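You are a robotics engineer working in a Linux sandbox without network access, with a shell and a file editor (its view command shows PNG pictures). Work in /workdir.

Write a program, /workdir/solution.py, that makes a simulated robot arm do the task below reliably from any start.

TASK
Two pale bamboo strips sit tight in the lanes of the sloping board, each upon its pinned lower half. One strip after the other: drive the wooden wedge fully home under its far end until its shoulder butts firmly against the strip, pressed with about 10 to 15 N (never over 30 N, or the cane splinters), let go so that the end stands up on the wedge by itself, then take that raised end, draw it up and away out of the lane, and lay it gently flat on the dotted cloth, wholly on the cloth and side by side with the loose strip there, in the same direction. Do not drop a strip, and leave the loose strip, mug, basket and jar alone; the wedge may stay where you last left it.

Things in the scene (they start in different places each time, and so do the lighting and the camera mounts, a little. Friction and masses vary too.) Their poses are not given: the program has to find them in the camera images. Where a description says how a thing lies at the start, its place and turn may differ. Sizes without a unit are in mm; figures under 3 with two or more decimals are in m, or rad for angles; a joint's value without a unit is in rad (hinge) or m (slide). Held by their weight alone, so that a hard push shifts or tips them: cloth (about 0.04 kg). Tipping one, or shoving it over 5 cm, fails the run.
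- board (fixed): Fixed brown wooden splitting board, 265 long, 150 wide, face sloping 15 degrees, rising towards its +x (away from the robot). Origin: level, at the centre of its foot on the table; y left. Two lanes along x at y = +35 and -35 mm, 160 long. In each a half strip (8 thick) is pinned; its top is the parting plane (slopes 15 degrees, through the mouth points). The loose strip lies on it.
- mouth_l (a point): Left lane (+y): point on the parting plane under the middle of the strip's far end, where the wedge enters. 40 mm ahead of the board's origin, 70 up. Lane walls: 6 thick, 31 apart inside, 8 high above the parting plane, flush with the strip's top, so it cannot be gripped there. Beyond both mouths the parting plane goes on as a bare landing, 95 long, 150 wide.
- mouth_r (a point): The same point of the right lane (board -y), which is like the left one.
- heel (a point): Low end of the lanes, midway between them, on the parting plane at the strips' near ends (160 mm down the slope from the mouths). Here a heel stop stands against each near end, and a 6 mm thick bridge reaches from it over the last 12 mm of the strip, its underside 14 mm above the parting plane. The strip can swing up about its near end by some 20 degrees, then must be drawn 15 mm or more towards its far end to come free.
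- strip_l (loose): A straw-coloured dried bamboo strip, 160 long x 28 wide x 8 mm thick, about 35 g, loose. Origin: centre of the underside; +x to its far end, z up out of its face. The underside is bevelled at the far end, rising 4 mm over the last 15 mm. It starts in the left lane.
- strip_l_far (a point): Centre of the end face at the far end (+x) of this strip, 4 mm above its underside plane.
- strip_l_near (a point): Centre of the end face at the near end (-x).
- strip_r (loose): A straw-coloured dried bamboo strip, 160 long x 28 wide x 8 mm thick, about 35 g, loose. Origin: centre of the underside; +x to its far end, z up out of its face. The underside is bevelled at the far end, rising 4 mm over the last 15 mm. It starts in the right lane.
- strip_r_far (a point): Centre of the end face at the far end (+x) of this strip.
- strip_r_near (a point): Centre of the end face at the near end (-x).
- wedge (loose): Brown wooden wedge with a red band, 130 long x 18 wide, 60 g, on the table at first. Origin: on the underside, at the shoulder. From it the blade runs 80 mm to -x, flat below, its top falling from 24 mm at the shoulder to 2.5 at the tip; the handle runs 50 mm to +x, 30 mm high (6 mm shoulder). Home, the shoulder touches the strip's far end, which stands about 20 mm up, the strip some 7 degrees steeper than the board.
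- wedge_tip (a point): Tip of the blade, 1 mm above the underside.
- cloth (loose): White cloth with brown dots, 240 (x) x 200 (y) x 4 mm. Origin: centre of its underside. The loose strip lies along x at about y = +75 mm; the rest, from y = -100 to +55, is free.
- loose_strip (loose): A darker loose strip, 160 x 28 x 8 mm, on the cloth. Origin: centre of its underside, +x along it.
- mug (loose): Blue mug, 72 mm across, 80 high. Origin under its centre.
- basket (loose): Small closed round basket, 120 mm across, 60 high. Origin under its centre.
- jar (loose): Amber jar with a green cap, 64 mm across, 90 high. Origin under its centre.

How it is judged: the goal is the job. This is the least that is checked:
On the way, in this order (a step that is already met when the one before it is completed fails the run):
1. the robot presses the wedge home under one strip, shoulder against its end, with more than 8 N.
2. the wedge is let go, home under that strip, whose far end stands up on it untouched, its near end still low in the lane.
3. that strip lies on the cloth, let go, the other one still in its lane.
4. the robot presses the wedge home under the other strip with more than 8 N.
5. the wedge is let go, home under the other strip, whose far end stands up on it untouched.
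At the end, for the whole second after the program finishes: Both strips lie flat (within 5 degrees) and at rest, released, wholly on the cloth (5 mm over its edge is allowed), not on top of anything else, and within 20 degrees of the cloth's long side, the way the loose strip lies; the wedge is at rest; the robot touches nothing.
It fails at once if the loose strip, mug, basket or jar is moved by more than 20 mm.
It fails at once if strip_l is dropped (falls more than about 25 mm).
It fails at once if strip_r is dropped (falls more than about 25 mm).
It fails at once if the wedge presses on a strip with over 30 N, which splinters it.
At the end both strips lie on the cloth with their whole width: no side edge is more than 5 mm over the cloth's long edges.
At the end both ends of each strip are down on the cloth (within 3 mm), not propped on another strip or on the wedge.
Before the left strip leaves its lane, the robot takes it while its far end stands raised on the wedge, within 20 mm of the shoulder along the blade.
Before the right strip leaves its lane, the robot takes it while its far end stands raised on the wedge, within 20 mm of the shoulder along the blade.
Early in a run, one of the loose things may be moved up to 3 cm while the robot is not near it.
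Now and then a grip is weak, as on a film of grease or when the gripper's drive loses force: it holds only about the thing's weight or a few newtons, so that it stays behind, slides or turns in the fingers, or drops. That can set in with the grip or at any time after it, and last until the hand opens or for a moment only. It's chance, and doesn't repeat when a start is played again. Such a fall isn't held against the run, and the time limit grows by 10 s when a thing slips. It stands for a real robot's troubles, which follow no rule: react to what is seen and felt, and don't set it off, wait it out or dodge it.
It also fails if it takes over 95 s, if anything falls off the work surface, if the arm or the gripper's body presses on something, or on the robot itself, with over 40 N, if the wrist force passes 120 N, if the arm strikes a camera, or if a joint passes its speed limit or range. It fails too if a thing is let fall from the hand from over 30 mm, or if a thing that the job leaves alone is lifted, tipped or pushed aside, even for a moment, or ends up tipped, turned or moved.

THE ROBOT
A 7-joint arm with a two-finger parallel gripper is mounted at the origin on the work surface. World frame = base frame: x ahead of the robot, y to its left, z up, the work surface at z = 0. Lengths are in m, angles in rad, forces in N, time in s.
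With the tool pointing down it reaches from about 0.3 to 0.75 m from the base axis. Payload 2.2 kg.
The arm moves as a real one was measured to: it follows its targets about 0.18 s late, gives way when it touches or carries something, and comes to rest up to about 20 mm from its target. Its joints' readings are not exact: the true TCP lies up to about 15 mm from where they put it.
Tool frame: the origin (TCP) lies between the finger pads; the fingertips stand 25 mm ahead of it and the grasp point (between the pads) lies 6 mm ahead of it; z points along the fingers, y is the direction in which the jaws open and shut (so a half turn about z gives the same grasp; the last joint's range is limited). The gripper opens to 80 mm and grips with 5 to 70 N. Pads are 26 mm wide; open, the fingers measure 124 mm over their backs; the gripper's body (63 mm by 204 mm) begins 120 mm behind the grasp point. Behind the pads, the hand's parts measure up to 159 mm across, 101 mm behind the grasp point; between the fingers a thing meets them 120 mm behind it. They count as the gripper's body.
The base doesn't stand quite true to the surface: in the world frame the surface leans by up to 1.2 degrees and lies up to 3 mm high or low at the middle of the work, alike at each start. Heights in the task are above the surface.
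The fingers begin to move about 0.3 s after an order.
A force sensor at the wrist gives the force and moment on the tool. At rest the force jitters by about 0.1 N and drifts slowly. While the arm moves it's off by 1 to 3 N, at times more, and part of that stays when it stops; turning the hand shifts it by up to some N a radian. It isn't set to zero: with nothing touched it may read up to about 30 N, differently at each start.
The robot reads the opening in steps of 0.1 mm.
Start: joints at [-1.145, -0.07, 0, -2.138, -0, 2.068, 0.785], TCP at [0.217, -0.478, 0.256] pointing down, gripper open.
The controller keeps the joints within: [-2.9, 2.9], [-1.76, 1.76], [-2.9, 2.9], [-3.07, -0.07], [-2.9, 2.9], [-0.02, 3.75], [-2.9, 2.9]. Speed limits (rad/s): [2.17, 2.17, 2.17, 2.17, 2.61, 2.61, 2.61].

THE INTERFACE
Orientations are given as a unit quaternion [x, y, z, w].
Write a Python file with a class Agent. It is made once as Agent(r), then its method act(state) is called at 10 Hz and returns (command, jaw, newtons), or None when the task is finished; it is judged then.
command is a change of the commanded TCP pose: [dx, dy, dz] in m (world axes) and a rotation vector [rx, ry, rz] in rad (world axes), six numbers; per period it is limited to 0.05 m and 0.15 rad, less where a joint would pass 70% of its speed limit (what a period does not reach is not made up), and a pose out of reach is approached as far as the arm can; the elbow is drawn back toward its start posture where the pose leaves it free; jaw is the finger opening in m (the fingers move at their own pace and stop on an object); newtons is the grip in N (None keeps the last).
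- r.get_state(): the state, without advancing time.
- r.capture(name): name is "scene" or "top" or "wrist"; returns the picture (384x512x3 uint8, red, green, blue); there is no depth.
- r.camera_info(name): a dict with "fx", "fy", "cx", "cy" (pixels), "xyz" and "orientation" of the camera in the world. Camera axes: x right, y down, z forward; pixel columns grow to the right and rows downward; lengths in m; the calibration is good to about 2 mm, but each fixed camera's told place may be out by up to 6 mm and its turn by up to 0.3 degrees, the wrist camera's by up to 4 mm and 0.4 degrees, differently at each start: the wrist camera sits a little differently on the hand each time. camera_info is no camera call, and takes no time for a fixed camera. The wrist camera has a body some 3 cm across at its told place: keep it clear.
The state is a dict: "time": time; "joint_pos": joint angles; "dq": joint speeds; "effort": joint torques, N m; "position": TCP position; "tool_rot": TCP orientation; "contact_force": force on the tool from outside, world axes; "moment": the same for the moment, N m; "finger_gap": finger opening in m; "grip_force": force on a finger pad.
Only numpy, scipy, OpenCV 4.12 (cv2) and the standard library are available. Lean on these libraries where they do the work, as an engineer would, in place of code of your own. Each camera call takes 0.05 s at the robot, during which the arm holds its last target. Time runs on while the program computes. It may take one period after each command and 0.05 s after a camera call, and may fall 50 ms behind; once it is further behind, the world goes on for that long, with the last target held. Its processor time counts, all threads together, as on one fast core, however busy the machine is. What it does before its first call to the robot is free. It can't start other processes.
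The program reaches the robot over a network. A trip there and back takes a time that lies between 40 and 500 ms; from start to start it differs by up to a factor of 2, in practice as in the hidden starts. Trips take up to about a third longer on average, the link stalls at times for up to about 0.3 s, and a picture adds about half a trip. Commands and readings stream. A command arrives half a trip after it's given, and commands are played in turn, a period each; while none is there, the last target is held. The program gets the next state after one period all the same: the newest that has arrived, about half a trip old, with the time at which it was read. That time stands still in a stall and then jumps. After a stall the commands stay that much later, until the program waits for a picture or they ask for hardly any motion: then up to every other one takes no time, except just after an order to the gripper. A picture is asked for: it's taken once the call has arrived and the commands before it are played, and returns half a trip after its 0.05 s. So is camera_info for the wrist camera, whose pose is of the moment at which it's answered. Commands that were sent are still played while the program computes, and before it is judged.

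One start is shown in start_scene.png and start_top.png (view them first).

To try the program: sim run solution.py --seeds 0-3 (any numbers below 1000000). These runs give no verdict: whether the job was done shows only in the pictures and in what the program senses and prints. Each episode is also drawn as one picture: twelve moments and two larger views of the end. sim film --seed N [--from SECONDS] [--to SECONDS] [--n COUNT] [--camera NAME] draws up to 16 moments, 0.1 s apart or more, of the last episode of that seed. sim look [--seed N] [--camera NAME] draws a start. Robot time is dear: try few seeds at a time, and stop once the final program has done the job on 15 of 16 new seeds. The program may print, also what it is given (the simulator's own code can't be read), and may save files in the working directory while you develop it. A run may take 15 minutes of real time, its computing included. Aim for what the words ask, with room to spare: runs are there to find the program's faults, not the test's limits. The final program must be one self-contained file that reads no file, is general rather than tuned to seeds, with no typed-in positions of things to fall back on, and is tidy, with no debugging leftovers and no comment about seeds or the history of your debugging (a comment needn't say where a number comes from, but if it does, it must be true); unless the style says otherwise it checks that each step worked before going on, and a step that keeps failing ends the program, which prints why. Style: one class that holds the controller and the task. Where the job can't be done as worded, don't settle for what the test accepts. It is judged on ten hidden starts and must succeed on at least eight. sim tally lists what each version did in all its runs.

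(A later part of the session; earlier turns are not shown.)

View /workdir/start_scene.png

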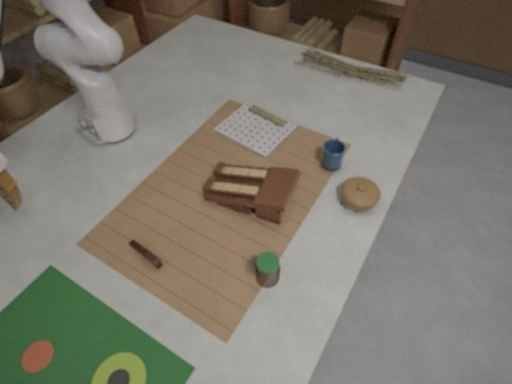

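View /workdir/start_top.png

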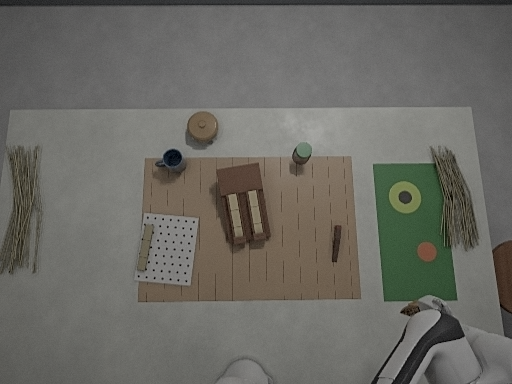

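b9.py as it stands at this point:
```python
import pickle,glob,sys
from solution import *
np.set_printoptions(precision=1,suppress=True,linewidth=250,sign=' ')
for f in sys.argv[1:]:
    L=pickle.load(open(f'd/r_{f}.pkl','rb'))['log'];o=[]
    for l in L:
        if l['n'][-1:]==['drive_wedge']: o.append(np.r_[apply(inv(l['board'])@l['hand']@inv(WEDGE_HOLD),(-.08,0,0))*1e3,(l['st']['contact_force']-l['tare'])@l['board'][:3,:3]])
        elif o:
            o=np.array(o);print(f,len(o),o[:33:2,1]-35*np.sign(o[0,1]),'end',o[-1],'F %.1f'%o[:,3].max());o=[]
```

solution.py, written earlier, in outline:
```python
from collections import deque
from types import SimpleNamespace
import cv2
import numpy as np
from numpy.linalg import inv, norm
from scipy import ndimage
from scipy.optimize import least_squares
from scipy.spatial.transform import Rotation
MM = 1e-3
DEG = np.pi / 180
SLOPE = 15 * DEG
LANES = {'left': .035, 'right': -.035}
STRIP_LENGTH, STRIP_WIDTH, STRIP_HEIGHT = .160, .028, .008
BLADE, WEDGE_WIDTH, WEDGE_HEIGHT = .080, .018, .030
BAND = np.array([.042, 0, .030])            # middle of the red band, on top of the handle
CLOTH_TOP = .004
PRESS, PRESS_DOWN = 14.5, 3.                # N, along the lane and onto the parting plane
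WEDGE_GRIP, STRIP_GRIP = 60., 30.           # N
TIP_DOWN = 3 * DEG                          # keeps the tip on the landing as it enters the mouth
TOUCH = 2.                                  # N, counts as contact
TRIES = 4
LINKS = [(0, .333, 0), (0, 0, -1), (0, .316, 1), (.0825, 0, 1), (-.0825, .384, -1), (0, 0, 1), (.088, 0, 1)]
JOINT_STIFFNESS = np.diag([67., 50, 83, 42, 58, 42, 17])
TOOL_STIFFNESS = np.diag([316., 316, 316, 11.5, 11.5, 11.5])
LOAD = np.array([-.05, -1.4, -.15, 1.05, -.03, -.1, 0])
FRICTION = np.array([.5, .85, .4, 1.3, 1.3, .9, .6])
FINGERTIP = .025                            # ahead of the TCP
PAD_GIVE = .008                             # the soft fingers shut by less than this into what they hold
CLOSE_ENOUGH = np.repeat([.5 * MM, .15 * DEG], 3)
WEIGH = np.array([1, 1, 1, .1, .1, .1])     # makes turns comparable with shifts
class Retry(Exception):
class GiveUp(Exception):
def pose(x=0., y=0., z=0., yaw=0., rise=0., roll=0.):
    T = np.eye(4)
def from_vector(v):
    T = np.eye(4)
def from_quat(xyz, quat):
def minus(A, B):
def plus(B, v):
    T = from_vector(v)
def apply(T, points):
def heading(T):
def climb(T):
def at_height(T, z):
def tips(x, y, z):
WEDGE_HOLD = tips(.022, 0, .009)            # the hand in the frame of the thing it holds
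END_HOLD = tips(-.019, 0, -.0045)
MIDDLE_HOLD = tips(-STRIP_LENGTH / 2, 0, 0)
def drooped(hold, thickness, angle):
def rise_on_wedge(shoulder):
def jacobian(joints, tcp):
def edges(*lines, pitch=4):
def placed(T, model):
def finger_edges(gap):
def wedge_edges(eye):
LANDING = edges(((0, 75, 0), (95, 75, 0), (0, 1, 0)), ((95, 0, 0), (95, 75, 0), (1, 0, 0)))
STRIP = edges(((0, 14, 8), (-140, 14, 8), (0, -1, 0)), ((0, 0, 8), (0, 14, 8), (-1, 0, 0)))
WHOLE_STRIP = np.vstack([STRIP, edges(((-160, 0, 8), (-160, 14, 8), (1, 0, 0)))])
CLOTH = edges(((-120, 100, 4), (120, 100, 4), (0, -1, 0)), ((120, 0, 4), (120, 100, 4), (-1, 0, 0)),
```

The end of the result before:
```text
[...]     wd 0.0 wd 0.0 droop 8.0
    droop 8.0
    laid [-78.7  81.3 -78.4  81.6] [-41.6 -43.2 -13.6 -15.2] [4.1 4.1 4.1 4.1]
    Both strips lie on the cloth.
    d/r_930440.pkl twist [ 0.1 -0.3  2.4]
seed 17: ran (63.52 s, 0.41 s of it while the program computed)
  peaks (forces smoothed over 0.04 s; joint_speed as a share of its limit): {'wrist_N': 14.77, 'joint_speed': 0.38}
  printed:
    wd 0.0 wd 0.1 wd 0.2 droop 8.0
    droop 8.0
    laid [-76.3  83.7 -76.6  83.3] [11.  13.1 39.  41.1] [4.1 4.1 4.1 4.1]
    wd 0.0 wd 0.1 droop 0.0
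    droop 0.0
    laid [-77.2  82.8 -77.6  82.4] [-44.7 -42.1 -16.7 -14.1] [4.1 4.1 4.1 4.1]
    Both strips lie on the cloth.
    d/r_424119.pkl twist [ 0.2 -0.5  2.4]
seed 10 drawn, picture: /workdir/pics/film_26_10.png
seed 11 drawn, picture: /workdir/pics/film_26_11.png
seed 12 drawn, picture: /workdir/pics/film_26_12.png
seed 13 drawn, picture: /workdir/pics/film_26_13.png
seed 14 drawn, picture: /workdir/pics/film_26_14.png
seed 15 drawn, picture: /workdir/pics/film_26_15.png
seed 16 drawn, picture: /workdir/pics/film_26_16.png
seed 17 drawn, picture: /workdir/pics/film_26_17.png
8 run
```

```bash
cd /workdir; python3 show.py 221081 l 14 17.5|awk 'NR%2';python3 show.py 221081 l 24 29|awk 'NR%2';echo; python3 show.py 406143 l 42.5 45.5|awk 'NR%2';echo; python3 show.py 122335 l 0 99 | awk -F'[][]' '{split($6,a," "); if (a[1]^2+a[2]^2+a[3]^2>260) print}'; python3 b9.py 398613 122335 221081 406143 307633 195642 930440 424119; python3 show.py 122335 p 4 5 6 7 8 9; cp m.png m2.png;  python3 show.py 221081 p
```

View /workdir/m.png

View /workdir/m2.png

```text
14.2 bring_wedge/touch_down     [ 108.8   33.7   22.7] [-1.5 -1.3  0.5 -0.1  0.2  0.0] [ 0.0  0.0  0.0] 15.7 60
14.4 bring_wedge/touch_down     [ 109.5   33.2   23.0] [-0.8 -1.8  3.8 -0.1  0.1 -0.0] [ 0.1  0.3 -0.0] 15.7 60
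14.6 bring_wedge/touch_down     [ 108.9   33.2   21.5] [-1.4 -1.6  5.2 -0.3  0.1  0.1] [ 0.0  0.4 -0.4] 15.7 60
14.8 bring_wedge/touch_down     [ 107.8   34.0   17.3] [-2.5 -0.9  4.1 -0.2  0.3  0.0] [ 0.2  0.2 -0.4] 15.7 60
15.0 bring_wedge/touch_down     [ 107.5   33.4   13.2] [-2.7 -1.5  2.9 -0.1  0.4 -0.1] [ 0.1 -0.2 -0.4] 15.7 60
15.2 bring_wedge/touch_down     [ 107.8   33.2    9.6] [-2.5 -1.7  1.8 -0.2  0.3 -0.1] [-0.5  0.3 -0.7] 15.7 60
15.4 bring_wedge/touch_down     [ 108.1   33.7    7.2] [-2.1 -1.2 -0.6 -0.2  0.3 -0.1] [-0.6 -0.2  1.8] 15.7 60
15.6 bring_wedge/touch_down     [ 108.1   33.7    7.2] [-2.1 -1.3 -0.6 -0.1  0.3 -0.1] [-0.5  0.1  1.8] 15.7 60
15.8 bring_wedge/touch_down     [ 108.1   33.7    7.2] [-2.1 -1.2 -0.6 -0.1  0.3 -0.1] [-0.7  0.0  1.9] 15.7 60
16.0 put_wedge_down/wait        [ 108.1   33.8    7.2] [ 0.0  0.0 -0.0 -0.0  0.0  0.0] [-1.0 -0.0  1.8] 15.7 60
16.2 put_wedge_down/move        [ 108.1   33.7    7.2] [ 6.4  0.0 -0.0 -0.1 -0.0  0.0] [-0.8  0.2  2.1] 15.7 60
16.4 put_wedge_down/let_go      [ 108.0   33.3    7.3] [ 8.5 -0.4  0.1 -0.1 -0.0 -0.2] [ 1.2  0.1  1.9] 15.7 60
16.6 put_wedge_down/let_go      [ 106.3   33.6    8.0] [ 6.7 -0.2  0.8  0.0 -0.4 -0.2] [ 1.4  0.6  1.5] 15.7 60
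16.8 put_wedge_down/let_go      [ 103.5   33.7    8.0] [ 3.9 -0.1  0.8  0.0 -0.3 -0.1] [ 1.0  0.3  0.7] 16.2 22
17.0 travel/move                [ 100.3   33.0    6.1] [-0.0 -0.8 -4.3 -0.0 -0.0 -0.1] [ 0.2  0.1  0.1] 33.9 0
17.2 travel/move                [ 99.6  33.1   5.8] [ -4.9  -0.9 -24.3  -0.0  -0.1  -0.1] [ 0.3 -0.1 -0.3] 52.8 0
17.4 travel/move                [ 101.2   33.4   10.8] [ -3.3  -0.6 -41.1  -0.1  -0.9  -0.1] [-0.0  0.7 -0.4] 56.0 0
24.0 bring_wedge/touch_down     [ 109.0   35.0   16.5] [-3.0  0.0  3.1 -0.1  0.3  0.2] [-0.0  0.2 -0.3] 15.6 60
24.2 bring_wedge/touch_down     [ 109.2   34.9   12.6] [-2.8 -0.1  2.2 -0.1  0.4  0.2] [-0.0  0.4 -0.0] 15.6 60
24.4 raise_strip/drive_wedge    [ 109.5   34.9   11.3] [ 1.5 -0.0 -0.1 -0.1  0.4  0.2] [-0.6  0.2  3.1] 15.6 60
24.6 raise_strip/drive_wedge    [ 109.3   35.1   11.2] [ 5.3  0.1 -0.3 -0.1  0.3  0.3] [ 1.2 -0.3  4.0] 15.6 60
24.8 raise_strip/drive_wedge    [ 109.2   35.3   11.4] [ 9.1  0.4 -0.0 -0.1  0.0  0.3] [ 1.7  0.0  5.3] 15.6 60
25.0 raise_strip/drive_wedge    [ 108.8   35.5   12.6] [12.4  0.5  1.1 -0.0 -0.4  0.3] [ 2.9 -0.1  3.9] 15.6 60
25.2 raise_strip/drive_wedge    [ 105.8   36.5   12.9] [13.4  1.5  1.4  0.1 -0.5  0.3] [ 2.4  0.2  3.4] 15.6 60
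25.4 raise_strip/drive_wedge    [ 100.9   37.3   12.7] [18.4  2.3  1.7  0.1 -0.6  0.2] [ 2.3  0.3  3.3] 15.6 60
25.6 raise_strip/drive_wedge    [ 95.0  37.5  12.4] [22.2  2.4  2.3  0.1 -1.1  0.2] [ 2.9  0.8  4.3] 15.6 60
25.8 raise_strip/drive_wedge    [ 85.3  37.4  11.8] [22.3  2.3  2.7  0.1 -1.2  0.2] [ 2.3  0.6  4.0] 15.6 60
26.0 raise_strip/drive_wedge    [ 75.0  36.7  10.9] [21.9  1.7  2.8  0.0 -1.2  0.2] [ 2.6  0.4  3.7] 15.6 60
26.2 raise_strip/drive_wedge    [ 65.0  35.8  10.0] [21.9  0.8  2.9 -0.0 -1.2  0.1] [ 2.8  0.1  3.3] 15.6 60
26.4 raise_strip/drive_wedge    [ 55.0  35.0   9.1] [22.0 -0.0  2.1 -0.1 -0.7  0.1] [ 2.1  0.5  2.9] 15.6 60
26.6 raise_strip/drive_wedge    [ 46.0  34.9   8.5] [21.9 -0.0  1.5 -0.1 -0.3  0.1] [ 2.8  0.4  4.2] 15.6 60
26.8 raise_strip/drive_wedge    [ 36.3  36.1   8.5] [16.6  1.1  1.5 -0.0 -0.2  0.2] [ 2.3  0.4  3.3] 15.6 60
27.0 raise_strip/drive_wedge    [ 27.5  36.0   8.7] [ 9.1  1.0  1.7 -0.0 -0.2  0.2] [ 2.2  0.6  2.8] 15.6 60
27.2 raise_strip/drive_wedge    [ 22.1  35.6   8.6] [ 3.7  0.6  1.6 -0.0 -0.1  0.2] [ 2.1  0.7  2.9] 15.6 60
27.4 raise_strip/drive_wedge    [ 19.1  35.6   8.5] [ 0.8  0.6  1.5 -0.0  0.0  0.2] [ 2.6  0.6  3.3] 15.6 60
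27.6 raise_strip/drive_wedge    [ 17.2  35.7   8.4] [-1.1  0.7  1.4 -0.0  0.1  0.3] [ 2.7  0.2  4.1] 15.6 60
27.8 raise_strip/drive_wedge    [ 15.2  35.9   8.4] [-3.0  1.0  1.4 -0.1  0.2  0.4] [ 2.9  0.2  4.6] 15.6 60
28.0 put_wedge_down/wait        [ 13.3  36.2   8.4] [ 0.0  0.0  0.0  0.0 -0.0  0.0] [ 4.4  0.0  4.3] 15.6 60
28.2 put_wedge_down/let_go      [ 13.4  36.2   8.5] [ 0.0  0.0  0.1  0.0 -0.1  0.0] [ 4.3 -0.4  2.7] 15.6 60
28.4 put_wedge_down/let_go      [ 13.6  36.3   8.6] [ 0.3  0.1  0.2  0.0 -0.1 -0.0] [ 1.7  0.1  0.9] 15.6 60
28.6 put_wedge_down/let_go      [ 13.6  36.3   8.6] [ 0.3  0.1  0.2  0.0 -0.1 -0.0] [ 1.7  0.3  0.3] 16.6 15
28.8 travel/move                [ 13.6  36.3   8.6] [-0.6  0.1 -3.0  0.0 -0.1 -0.0] [ 0.6  0.3  0.7] 32.9 0

42.8 bring_wedge/touch_down     [111.4 -37.2  23.0] [-0.8 -2.0 -0.6 -0.4  0.0 -0.0] [ 0.0  0.0  0.0] 16.1 22
43.0 bring_wedge/touch_down     [111.9 -36.6  23.4] [-0.3 -1.4  2.8 -0.3 -0.0  0.0] [ 0.4 -0.1  0.0] 16.1 22
43.1 bring_wedge/touch_down     [111.1 -36.3  22.1] [-1.0 -1.2  4.5 -0.3  0.1  0.0] [ 0.5 -0.1 -0.1] 16.1 22
43.4 bring_wedge/touch_down     [109.2 -36.1  18.0] [-2.8 -1.0  3.4 -0.4  0.3  0.0] [ 0.5 -0.4 -0.3] 16.1 22
43.5 bring_wedge/touch_down     [108.4 -35.9  13.6] [-3.6 -0.7  2.0 -0.4  0.4  0.1] [ 0.7  0.1 -0.5] 16.1 22
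43.8 bring_wedge/touch_down     [108.8 -35.8  10.3] [-3.2 -0.7  1.2 -0.3  0.4  0.1] [ 0.7  0.1  0.0] 16.1 22
44.0 bring_wedge/touch_down     [109.4 -35.8   8.0] [-2.6 -0.7 -1.1 -0.3  0.3  0.0] [ 0.4 -0.3  1.1] 16.1 22
44.1 bring_wedge/touch_down     [110.1 -35.8   7.5] [-1.9 -0.7 -1.6 -0.3  0.3  0.0] [-0.1 -0.3  0.8] 16.1 22
44.4 bring_wedge/touch_down     [110.2 -35.9   7.4] [-1.9 -0.7 -1.7 -0.2  0.3  0.0] [-0.3 -0.4  0.7] 16.1 22
44.5 put_wedge_down/wait        [110.3 -35.8   7.5] [ 0.1  0.0  0.0  0.0 -0.0 -0.0] [-0.2 -0.5  0.5] 16.1 22
44.8 put_wedge_down/move        [110.3 -35.8   7.5] [ 4.7  0.0  0.0  0.0 -0.0 -0.0] [-0.0 -0.5  0.5] 16.1 22
45.0 put_wedge_down/move        [110.3 -35.8   7.3] [ 9.2  0.0 -0.2  0.0 -0.1 -0.0] [ 0.3 -0.3  1.3] 16.1 22
45.1 put_wedge_down/let_go      [109.7 -35.5   7.3] [ 8.4  0.4 -0.1  0.1 -0.5  0.0] [ 1.5 -0.8  1.6] 16.1 22
45.4 put_wedge_down/let_go      [107.0 -34.3   7.5] [ 5.7  1.5  0.0  0.1 -0.5  0.1] [ 1.6 -0.3  1.0] 16.1 22

10.8 take_wedge/settle          [  19.1 -122.0  -50.8] [  6.8 -15.6  21.0  -1.1  -0.8  -0.3] [-4.3 -4.5 14.9] 43.9 10
12.1 put_wedge_down/let_go      [  17.4 -112.9  -49.0] [ 2.7 -3.3  1.3 -0.3 -0.5  0.0] [ -0.5   7.0 -15.5] 0.4 0
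12.2 put_wedge_down/let_go      [  17.5 -112.4  -49.0] [ 2.8 -2.8  1.3 -0.2 -0.5  0.1] [ -0.1   6.5 -15.7] 0.4 0
12.2 put_wedge_down/let_go      [  17.5 -112.2  -49.0] [ 2.9 -2.6  1.3 -0.2 -0.5  0.1] [ -0.3   6.3 -15.9] 0.4 0
12.4 put_wedge_down/let_go      [  17.5 -112.2  -49.0] [ 2.9 -2.6  1.3 -0.2 -0.5  0.1] [ -0.1   6.6 -15.9] 1.6 0
12.7 put_wedge_down/let_go      [  18.3 -115.3  -47.5] [ 3.6 -5.6  2.8 -0.5 -0.7 -0.0] [  1.9   2.4 -16.9] 29.3 2
12.8 travel/move                [  17.5 -119.4  -47.2] [ 2.0 -9.6 -0.1 -0.7 -0.6 -0.2] [  3.0   0.8 -16.5] 39.4 3
12.9 travel/move                [  17.2 -123.4  -46.7] [ -0.5 -13.5  -7.5  -1.0  -0.6  -0.4] [  3.7  -0.7 -16.5] 49.4 4
13.0 travel/move                [  17.2 -126.1  -46.2] [ -2.9 -15.9 -17.5  -1.2  -0.6  -0.5] [  2.8   0.2 -16.8] 55.1 3
13.1 travel/move                [  17.6 -126.3  -45.7] [ -5.0 -16.0 -27.4  -1.2  -0.6  -0.5] [  1.3   0.2 -18.6] 55.8 3
13.1 travel/move                [  17.4 -126.3  -45.1] [ -5.2 -15.6 -33.7  -1.3  -0.5  -0.5] [  0.5   0.7 -18.4] 55.9 3
13.2 travel/move                [  16.6 -125.1  -39.1] [ -2.6 -14.1 -28.7  -1.2   0.1  -0.3] [ -1.7   4.6 -17.1] 56.0 1
13.4 settle/wait                [  18.4 -120.7  -28.9] [ -0.7  -9.8 -18.5  -0.9   0.3  -0.2] [ -0.6   6.3 -17.5] 56.0 0
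13.4 settle/wait                [  21.6 -117.1  -19.3] [ 2.4 -6.4 -8.8 -0.7  0.2 -0.2] [ -0.4   7.7 -16.6] 56.0 0
13.6 settle/wait                [  25.1 -114.9  -11.6] [ 5.7 -4.2 -1.1 -0.4 -0.3 -0.2] [ -0.3   6.5 -15.8] 56.0 0
13.7 take_wedge/settle          [  24.1 -113.9   -9.2] [ 4.7 -3.3  1.3 -0.2 -0.3 -0.2] [ -0.5   6.3 -16.5] 56.0 0
13.8 take_wedge/settle          [  22.3 -113.5   -9.6] [ 3.0 -2.9  0.9 -0.2 -0.2 -0.2] [ -0.7   6.5 -16.9] 56.0 0
13.8 take_wedge/settle          [  20.8 -113.2  -10.5] [ 1.5 -2.6 -0.1 -0.2 -0.1 -0.2] [ -0.9   6.8 -17.1] 56.0 0
14.1 take_wedge/move            [  20.3 -113.1  -11.2] [ 0.8 -3.0  2.5 -0.2 -0.1 -0.2] [ -0.5   6.7 -16.8] 56.0 0
14.2 take_wedge/move            [  20.3 -113.1  -11.3] [ 0.2 -3.9  9.9 -0.2 -0.1 -0.3] [ -0.5   6.7 -16.7] 56.0 0
14.3 take_wedge/move            [  20.3 -113.1  -11.3] [-0.4 -5.0 18.9 -0.2 -0.1 -0.3] [ -0.5   6.6 -16.6] 56.0 0
14.4 take_wedge/move            [  20.1 -112.9  -11.8] [-1.2 -5.7 25.9 -0.2 -0.1 -0.3] [ -0.6   6.2 -15.8] 56.0 0
21.6 travel/move                [  19.8 -109.7  -40.5] [-22.6  -5.7 -72.4  -0.3   0.4   0.8] [ -2.9   8.2 -14.1] 15.6 60
21.7 travel/move                [  24.5 -109.5  -29.2] [-30.0 -24.3 -78.8   0.2   2.9   4.5] [ -2.6   8.5 -13.8] 15.6 60
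22.4 travel/move                [96.0 -7.2 46.5] [ -7.7 -39.7   1.6   0.8   5.0   9.0] [ -1.4   8.8 -13.8] 15.6 60
22.5 travel/move                [ 100.2   10.7   42.2] [ -5.3 -24.7  -2.5   0.9   3.6   6.7] [ -1.9   8.8 -13.5] 15.6 60
398613 49 [-2.  -2.  -1.8 -1.7 -1.4 -0.3  0.9  1.8  1.6  0.9  0.1 -0.6  0.3  2.   2.7  2.3  1.9] end [-82.6  36.7  -4.   13.7  -0.5   4.3] F 13.7
398613 47 [-0.3 -0.3 -0.3 -0.3 -0.2 -0.   0.1  0.2  0.2  0.1  0.   0.  -0.1 -0.4 -0.3 -0.2 -0.2] end [-82.7 -35.   -2.   13.5  -0.4   4.7] F 13.5
122335 48 [-0.9 -0.9 -0.6 -0.4 -0.4 -0.4 -0.3 -0.1  0.1 -0.  -0.5 -0.9 -1.3 -1.7 -1.8 -1.8 -1.8] end [-89.7  33.5   1.7  13.5  -0.5   4.6] F 13.5
122335 49 [ 0.7  0.7  0.7  0.7  0.6  0.5 -0.9 -0.8 -0.9 -0.9 -1.  -0.6 -0.3 -0.7 -1.5 -2.  -1.6] end [-82.8 -36.4  -2.3  13.7   0.1   5.2] F 13.7
221081 37 [-0.5 -0.4 -0.3 -0.3  0.4  1.6  2.1  2.2  1.8  1.   0.2 -0.6  0.4  0.7  0.4  0.1  0.1] end [-87.9  35.3  -1.    3.   -0.    4.9] F 3.0
406143 53 [-0.8 -0.8 -0.7 -0.6 -0.5  0.3  1.8  2.4  2.7  2.5  2.1  1.6  1.3  1.5  2.1  1.1  0.5] end [-85.   35.1  -3.3  13.8  -1.1   4.7] F 13.8
406143 49 [ 1.1  1.1  1.1  1.2  0.8  0.3  0.   0.1  0.1  0.1  0.1  0.1  0.1  0.2  0.2  0.1  0.1] end [-82.8 -34.7   6.   13.6  -0.8   4.6] F 13.6
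307633 49 [ 0.8  0.8  0.7  0.7  0.7  0.7 -0.3 -1.3 -2.  -2.3 -2.1 -1.9 -1.6 -0.8  0.3  0.8  1. ] end [-84.1  35.4  -5.3  14.    1.8   4.5] F 14.0
307633 44 [-1.3 -1.4 -1.5 -1.6 -2.7 -3.8 -4.  -3.9 -2.6 -1.5 -1.3 -1.3 -2.8 -4.4 -4.5 -4.3 -4.3] end [-81.7 -39.8  -1.5  13.5   1.3   4.4] F 13.5
195642 48 [-2.  -1.9 -1.7 -1.7 -1.1  1.1  2.5  2.6  2.   1.2  1.   1.3  2.1  3.2  2.8  1.7  1.1] end [-83.6  36.7  -1.   13.4  -1.5   4.6] F 13.4
195642 47 [-1.  -1.  -1.  -0.9 -0.7  0.2  0.5  0.6  0.5  0.5  0.5  0.6  0.4  0.3  0.  -0.2 -0.2] end [-81.7 -34.9  -1.7  13.5  -0.7   4.5] F 13.5
930440 49 [ 0.6  0.6  0.6  0.6  0.5 -0.6 -2.1 -3.3 -3.2 -2.5 -1.8 -1.3 -1.1 -1.  -0.8 -0.6 -0.5] end [-83.9  34.5  -1.4  13.4   1.1   4.5] F 13.4
930440 51 [ 0.4  0.3  0.3  0.4  0.5 -0.2 -1.4 -2.1 -1.   0.2  0.6  0.7 -0.6 -1.6 -1.5 -1.2 -1.2] end [-82.9 -36.3  -2.3  14.2   1.3   4.7] F 14.2
424119 48 [-0.3 -0.3 -0.3 -0.3 -0.2 -0.4 -0.6 -0.8 -0.9 -0.9 -0.9 -0.8 -0.8 -0.9 -0.9 -0.7 -0.5] end [-85.   34.6  -3.6  13.4   0.5   4.8] F 13.4
424119 48 [ 0.5  0.5  0.6  0.6  0.5 -0.4 -1.2 -1.4 -1.  -0.1 -0.  -0.3 -1.  -2.1 -2.2 -1.8 -1.3] end [-83.4 -36.4  -2.6  13.8   0.7   4.8] F 13.8
4 7.2 see_wedge 0.90 [ 629.7 -281.7    2.4] [16.8 -0.2 -0.7]
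5 8.3 see_wedge 1.00 [ 629.7 -279.9    1.8] [16.8 -0.2 -0.7]
6 14.1 see_wedge 1.00 [ 630.7 -281.0    2.0] [17.0 -0.2 -0.7]
7 16.7 see_wedge 1.00 [ 630.6 -280.1    1.5] [16.9 -0.1 -0.7]
1 0.0 calibrate 0.86 [ 1.6  1.5 -1.9] [ 0.0 -0.2  0.1]
2 3.4 see_board 0.98 [ 576.5   52.0   79.2] [ -4.8 -15.6  -0.2]
3 5.1 see_board 0.83 [ 577.6   47.1   79.1] [ -4.9 -15.6  -0.0]
4 7.2 see_wedge 0.96 [ 534.2 -244.4    3.6] [-2.5 -0.4  0.5]
5 8.3 see_wedge 0.90 [ 533.7 -243.3    3.0] [-2.5 -0.4  0.5]
9 18.4 see_board 0.72 [ 582.0   47.3   80.2] [ -7.5 -15.4   0.6]
9 18.4 see_wedge 0.69 [ 659.7   71.3   99.6] [ -8.7 -15.4   0.9]
13 30.2 see_board 0.95 [ 575.4   50.0   78.1] [ -7.8 -15.1   0.9]
13 30.2 see_wedge 0.19 [ 581.6   95.2   81.0] [-23.1 -14.5   4.8]
14 31.9 see_wedge 0.25 [ 582.9   59.7   79.2] [ 20.5 -13.8  -6.4]
14 31.9 see_wedge 0.26 [ 575.5   58.8    3.2] [ 22.2   0.0   0.0]
```

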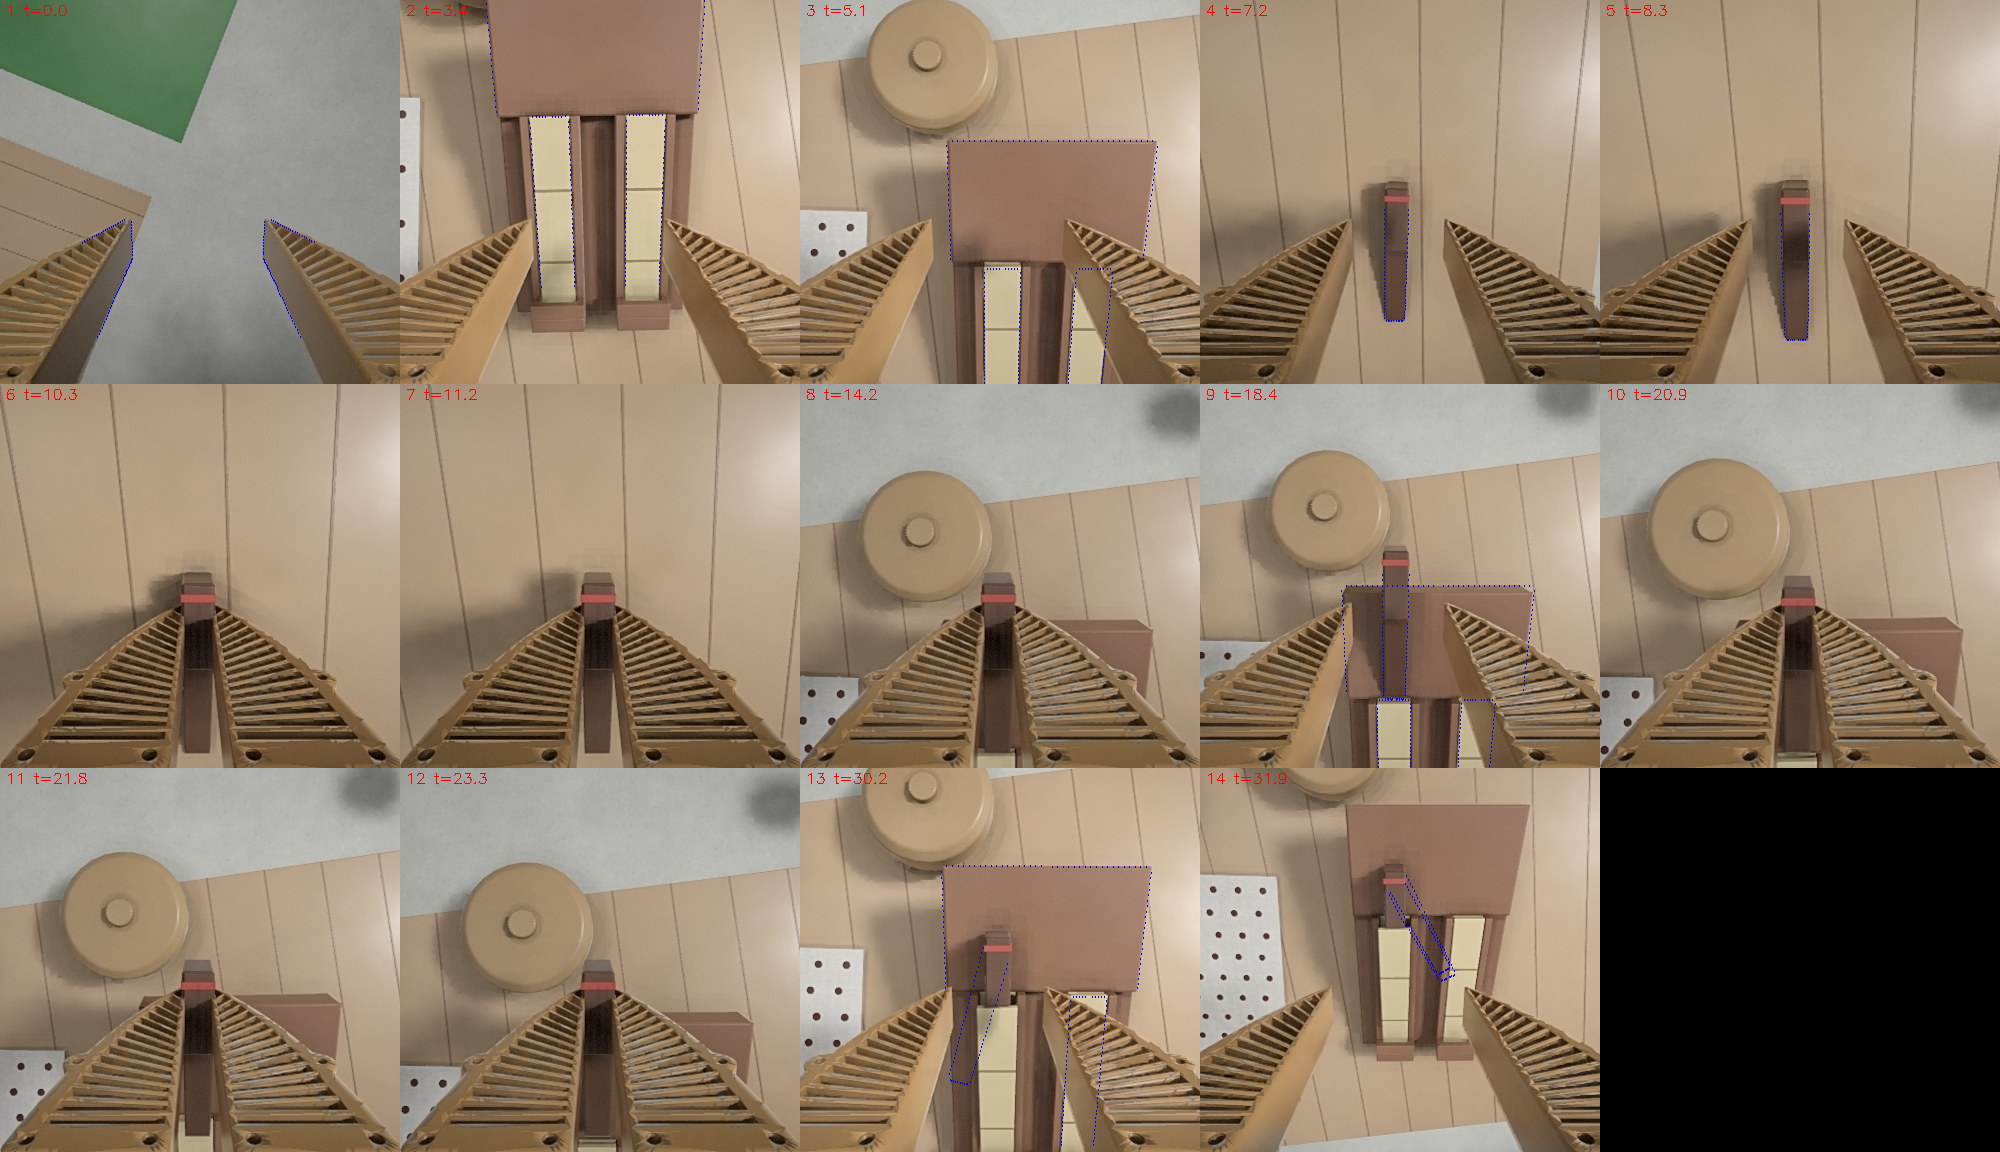

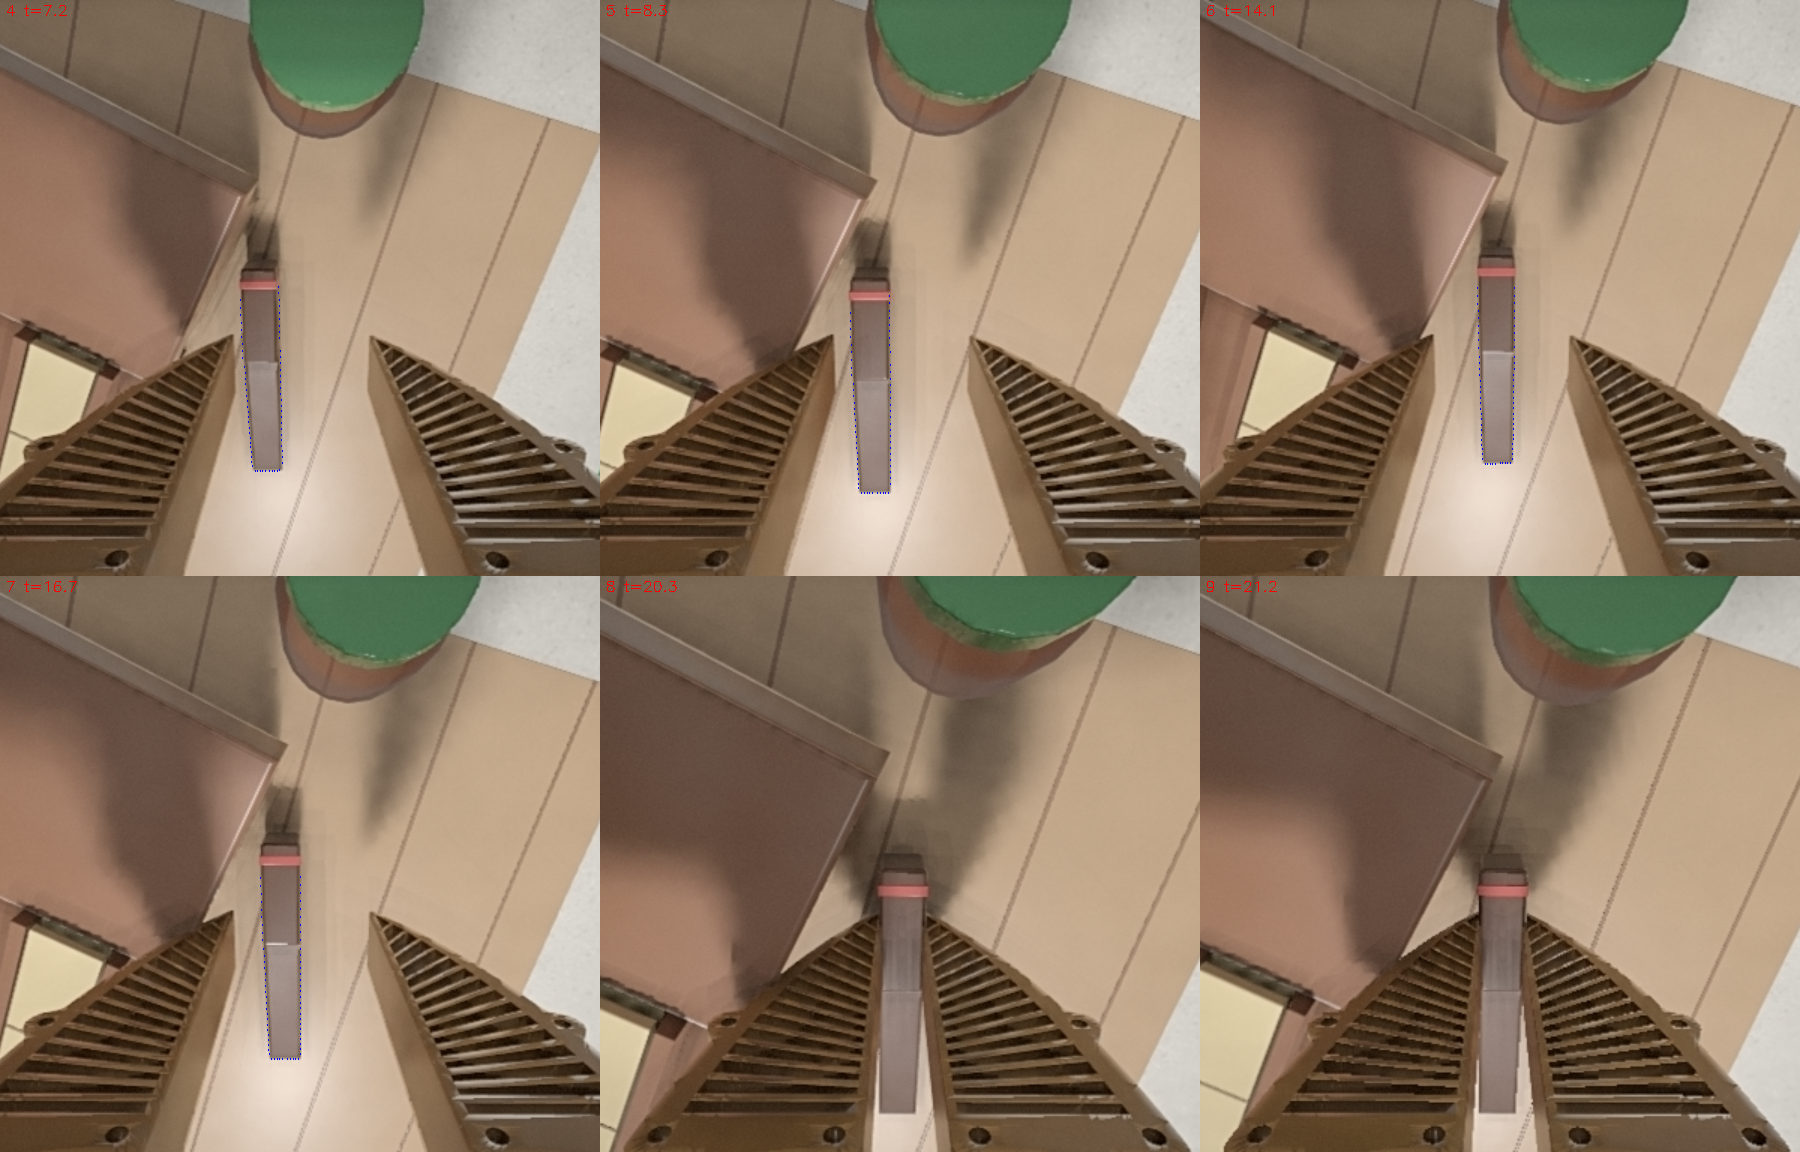

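```bash
cd /workdir; cat > c1.py <<'E'
import pickle,glob,sys
from solution import *
np.set_printoptions(precision=2,suppress=True,linewidth=250,sign=' ')
X=[];Y=[];F=[];E=[]
for f in glob.glob('d/r_*'):
    L=pickle.load(open(f,'rb'))['log'];s=np.zeros(7);n=0
    for i in range(1,len(L)-4):
        l=L[i];n=n+1 if l['n'][-1:]==['drive_wedge'] else 0
        if not('bring_wedge' in l['n'] or n): continue
        J=jacobian(l['st']['joint_pos'],l['st']['position']);P=np.linalg.pinv(J);d=.1*(np.eye(7)-P@J)@l['st']['dq'];d-=np.clip(d,-.0005,.0005)
        s=np.clip(s+(P@minus(l['goal'],L[i-1]['goal'])+d)/.002,-1,1)
        if 10<n<27:
            Rb=l['board'][:3,:3];c=lambda e:np.r_[(e[:3]@Rb)[1],(e[3:]@Rb)[[0,2]]]*1e3
            G=J@inv(JOINT_STIFFNESS+J.T@TOOL_STIFFNESS@J)
            X.append(np.r_[s[::2],1]);Y.append(c(minus(l['cmd']@l['tw'],L[i+3]['hand'])));F.append([c(G[:,j]*FRICTION[j]) for j in(0,2,4,6)]+[c(G@LOAD)]);E.append(c(minus(l['goal'],L[i+3]['hand'])))
X,Y,F,E=map(np.array,(X,Y,F,E));p=np.linalg.lstsq(X,Y)[0];print(p,'\nnow\n',F.mean(0),'\n',Y.std(0),(X@p-Y).std(0),(np.einsum('ni,nij->nj',X,F)-Y).std(0),E.std(0))
E
python3 c1.py
```

```text
[[  0.71   0.27  -1.62]
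 [  1.19   2.53  -0.19]
 [  0.83   6.49  -2.4 ]
 [ -0.58   0.03 -10.92]
 [  0.3    0.53   0.94]] 
now
 [[  0.94  -0.76   1.16]
 [  0.6    1.24   0.26]
 [  0.42   9.24 -10.17]
 [  0.62  -0.3  -18.73]
 [ -0.39  -0.6    0.05]] 
 [  2.06   6.59  14.38] [ 1.81  3.84  8.45] [  2.59   4.7   11.16] [ 1.61  2.23  4.22]
```

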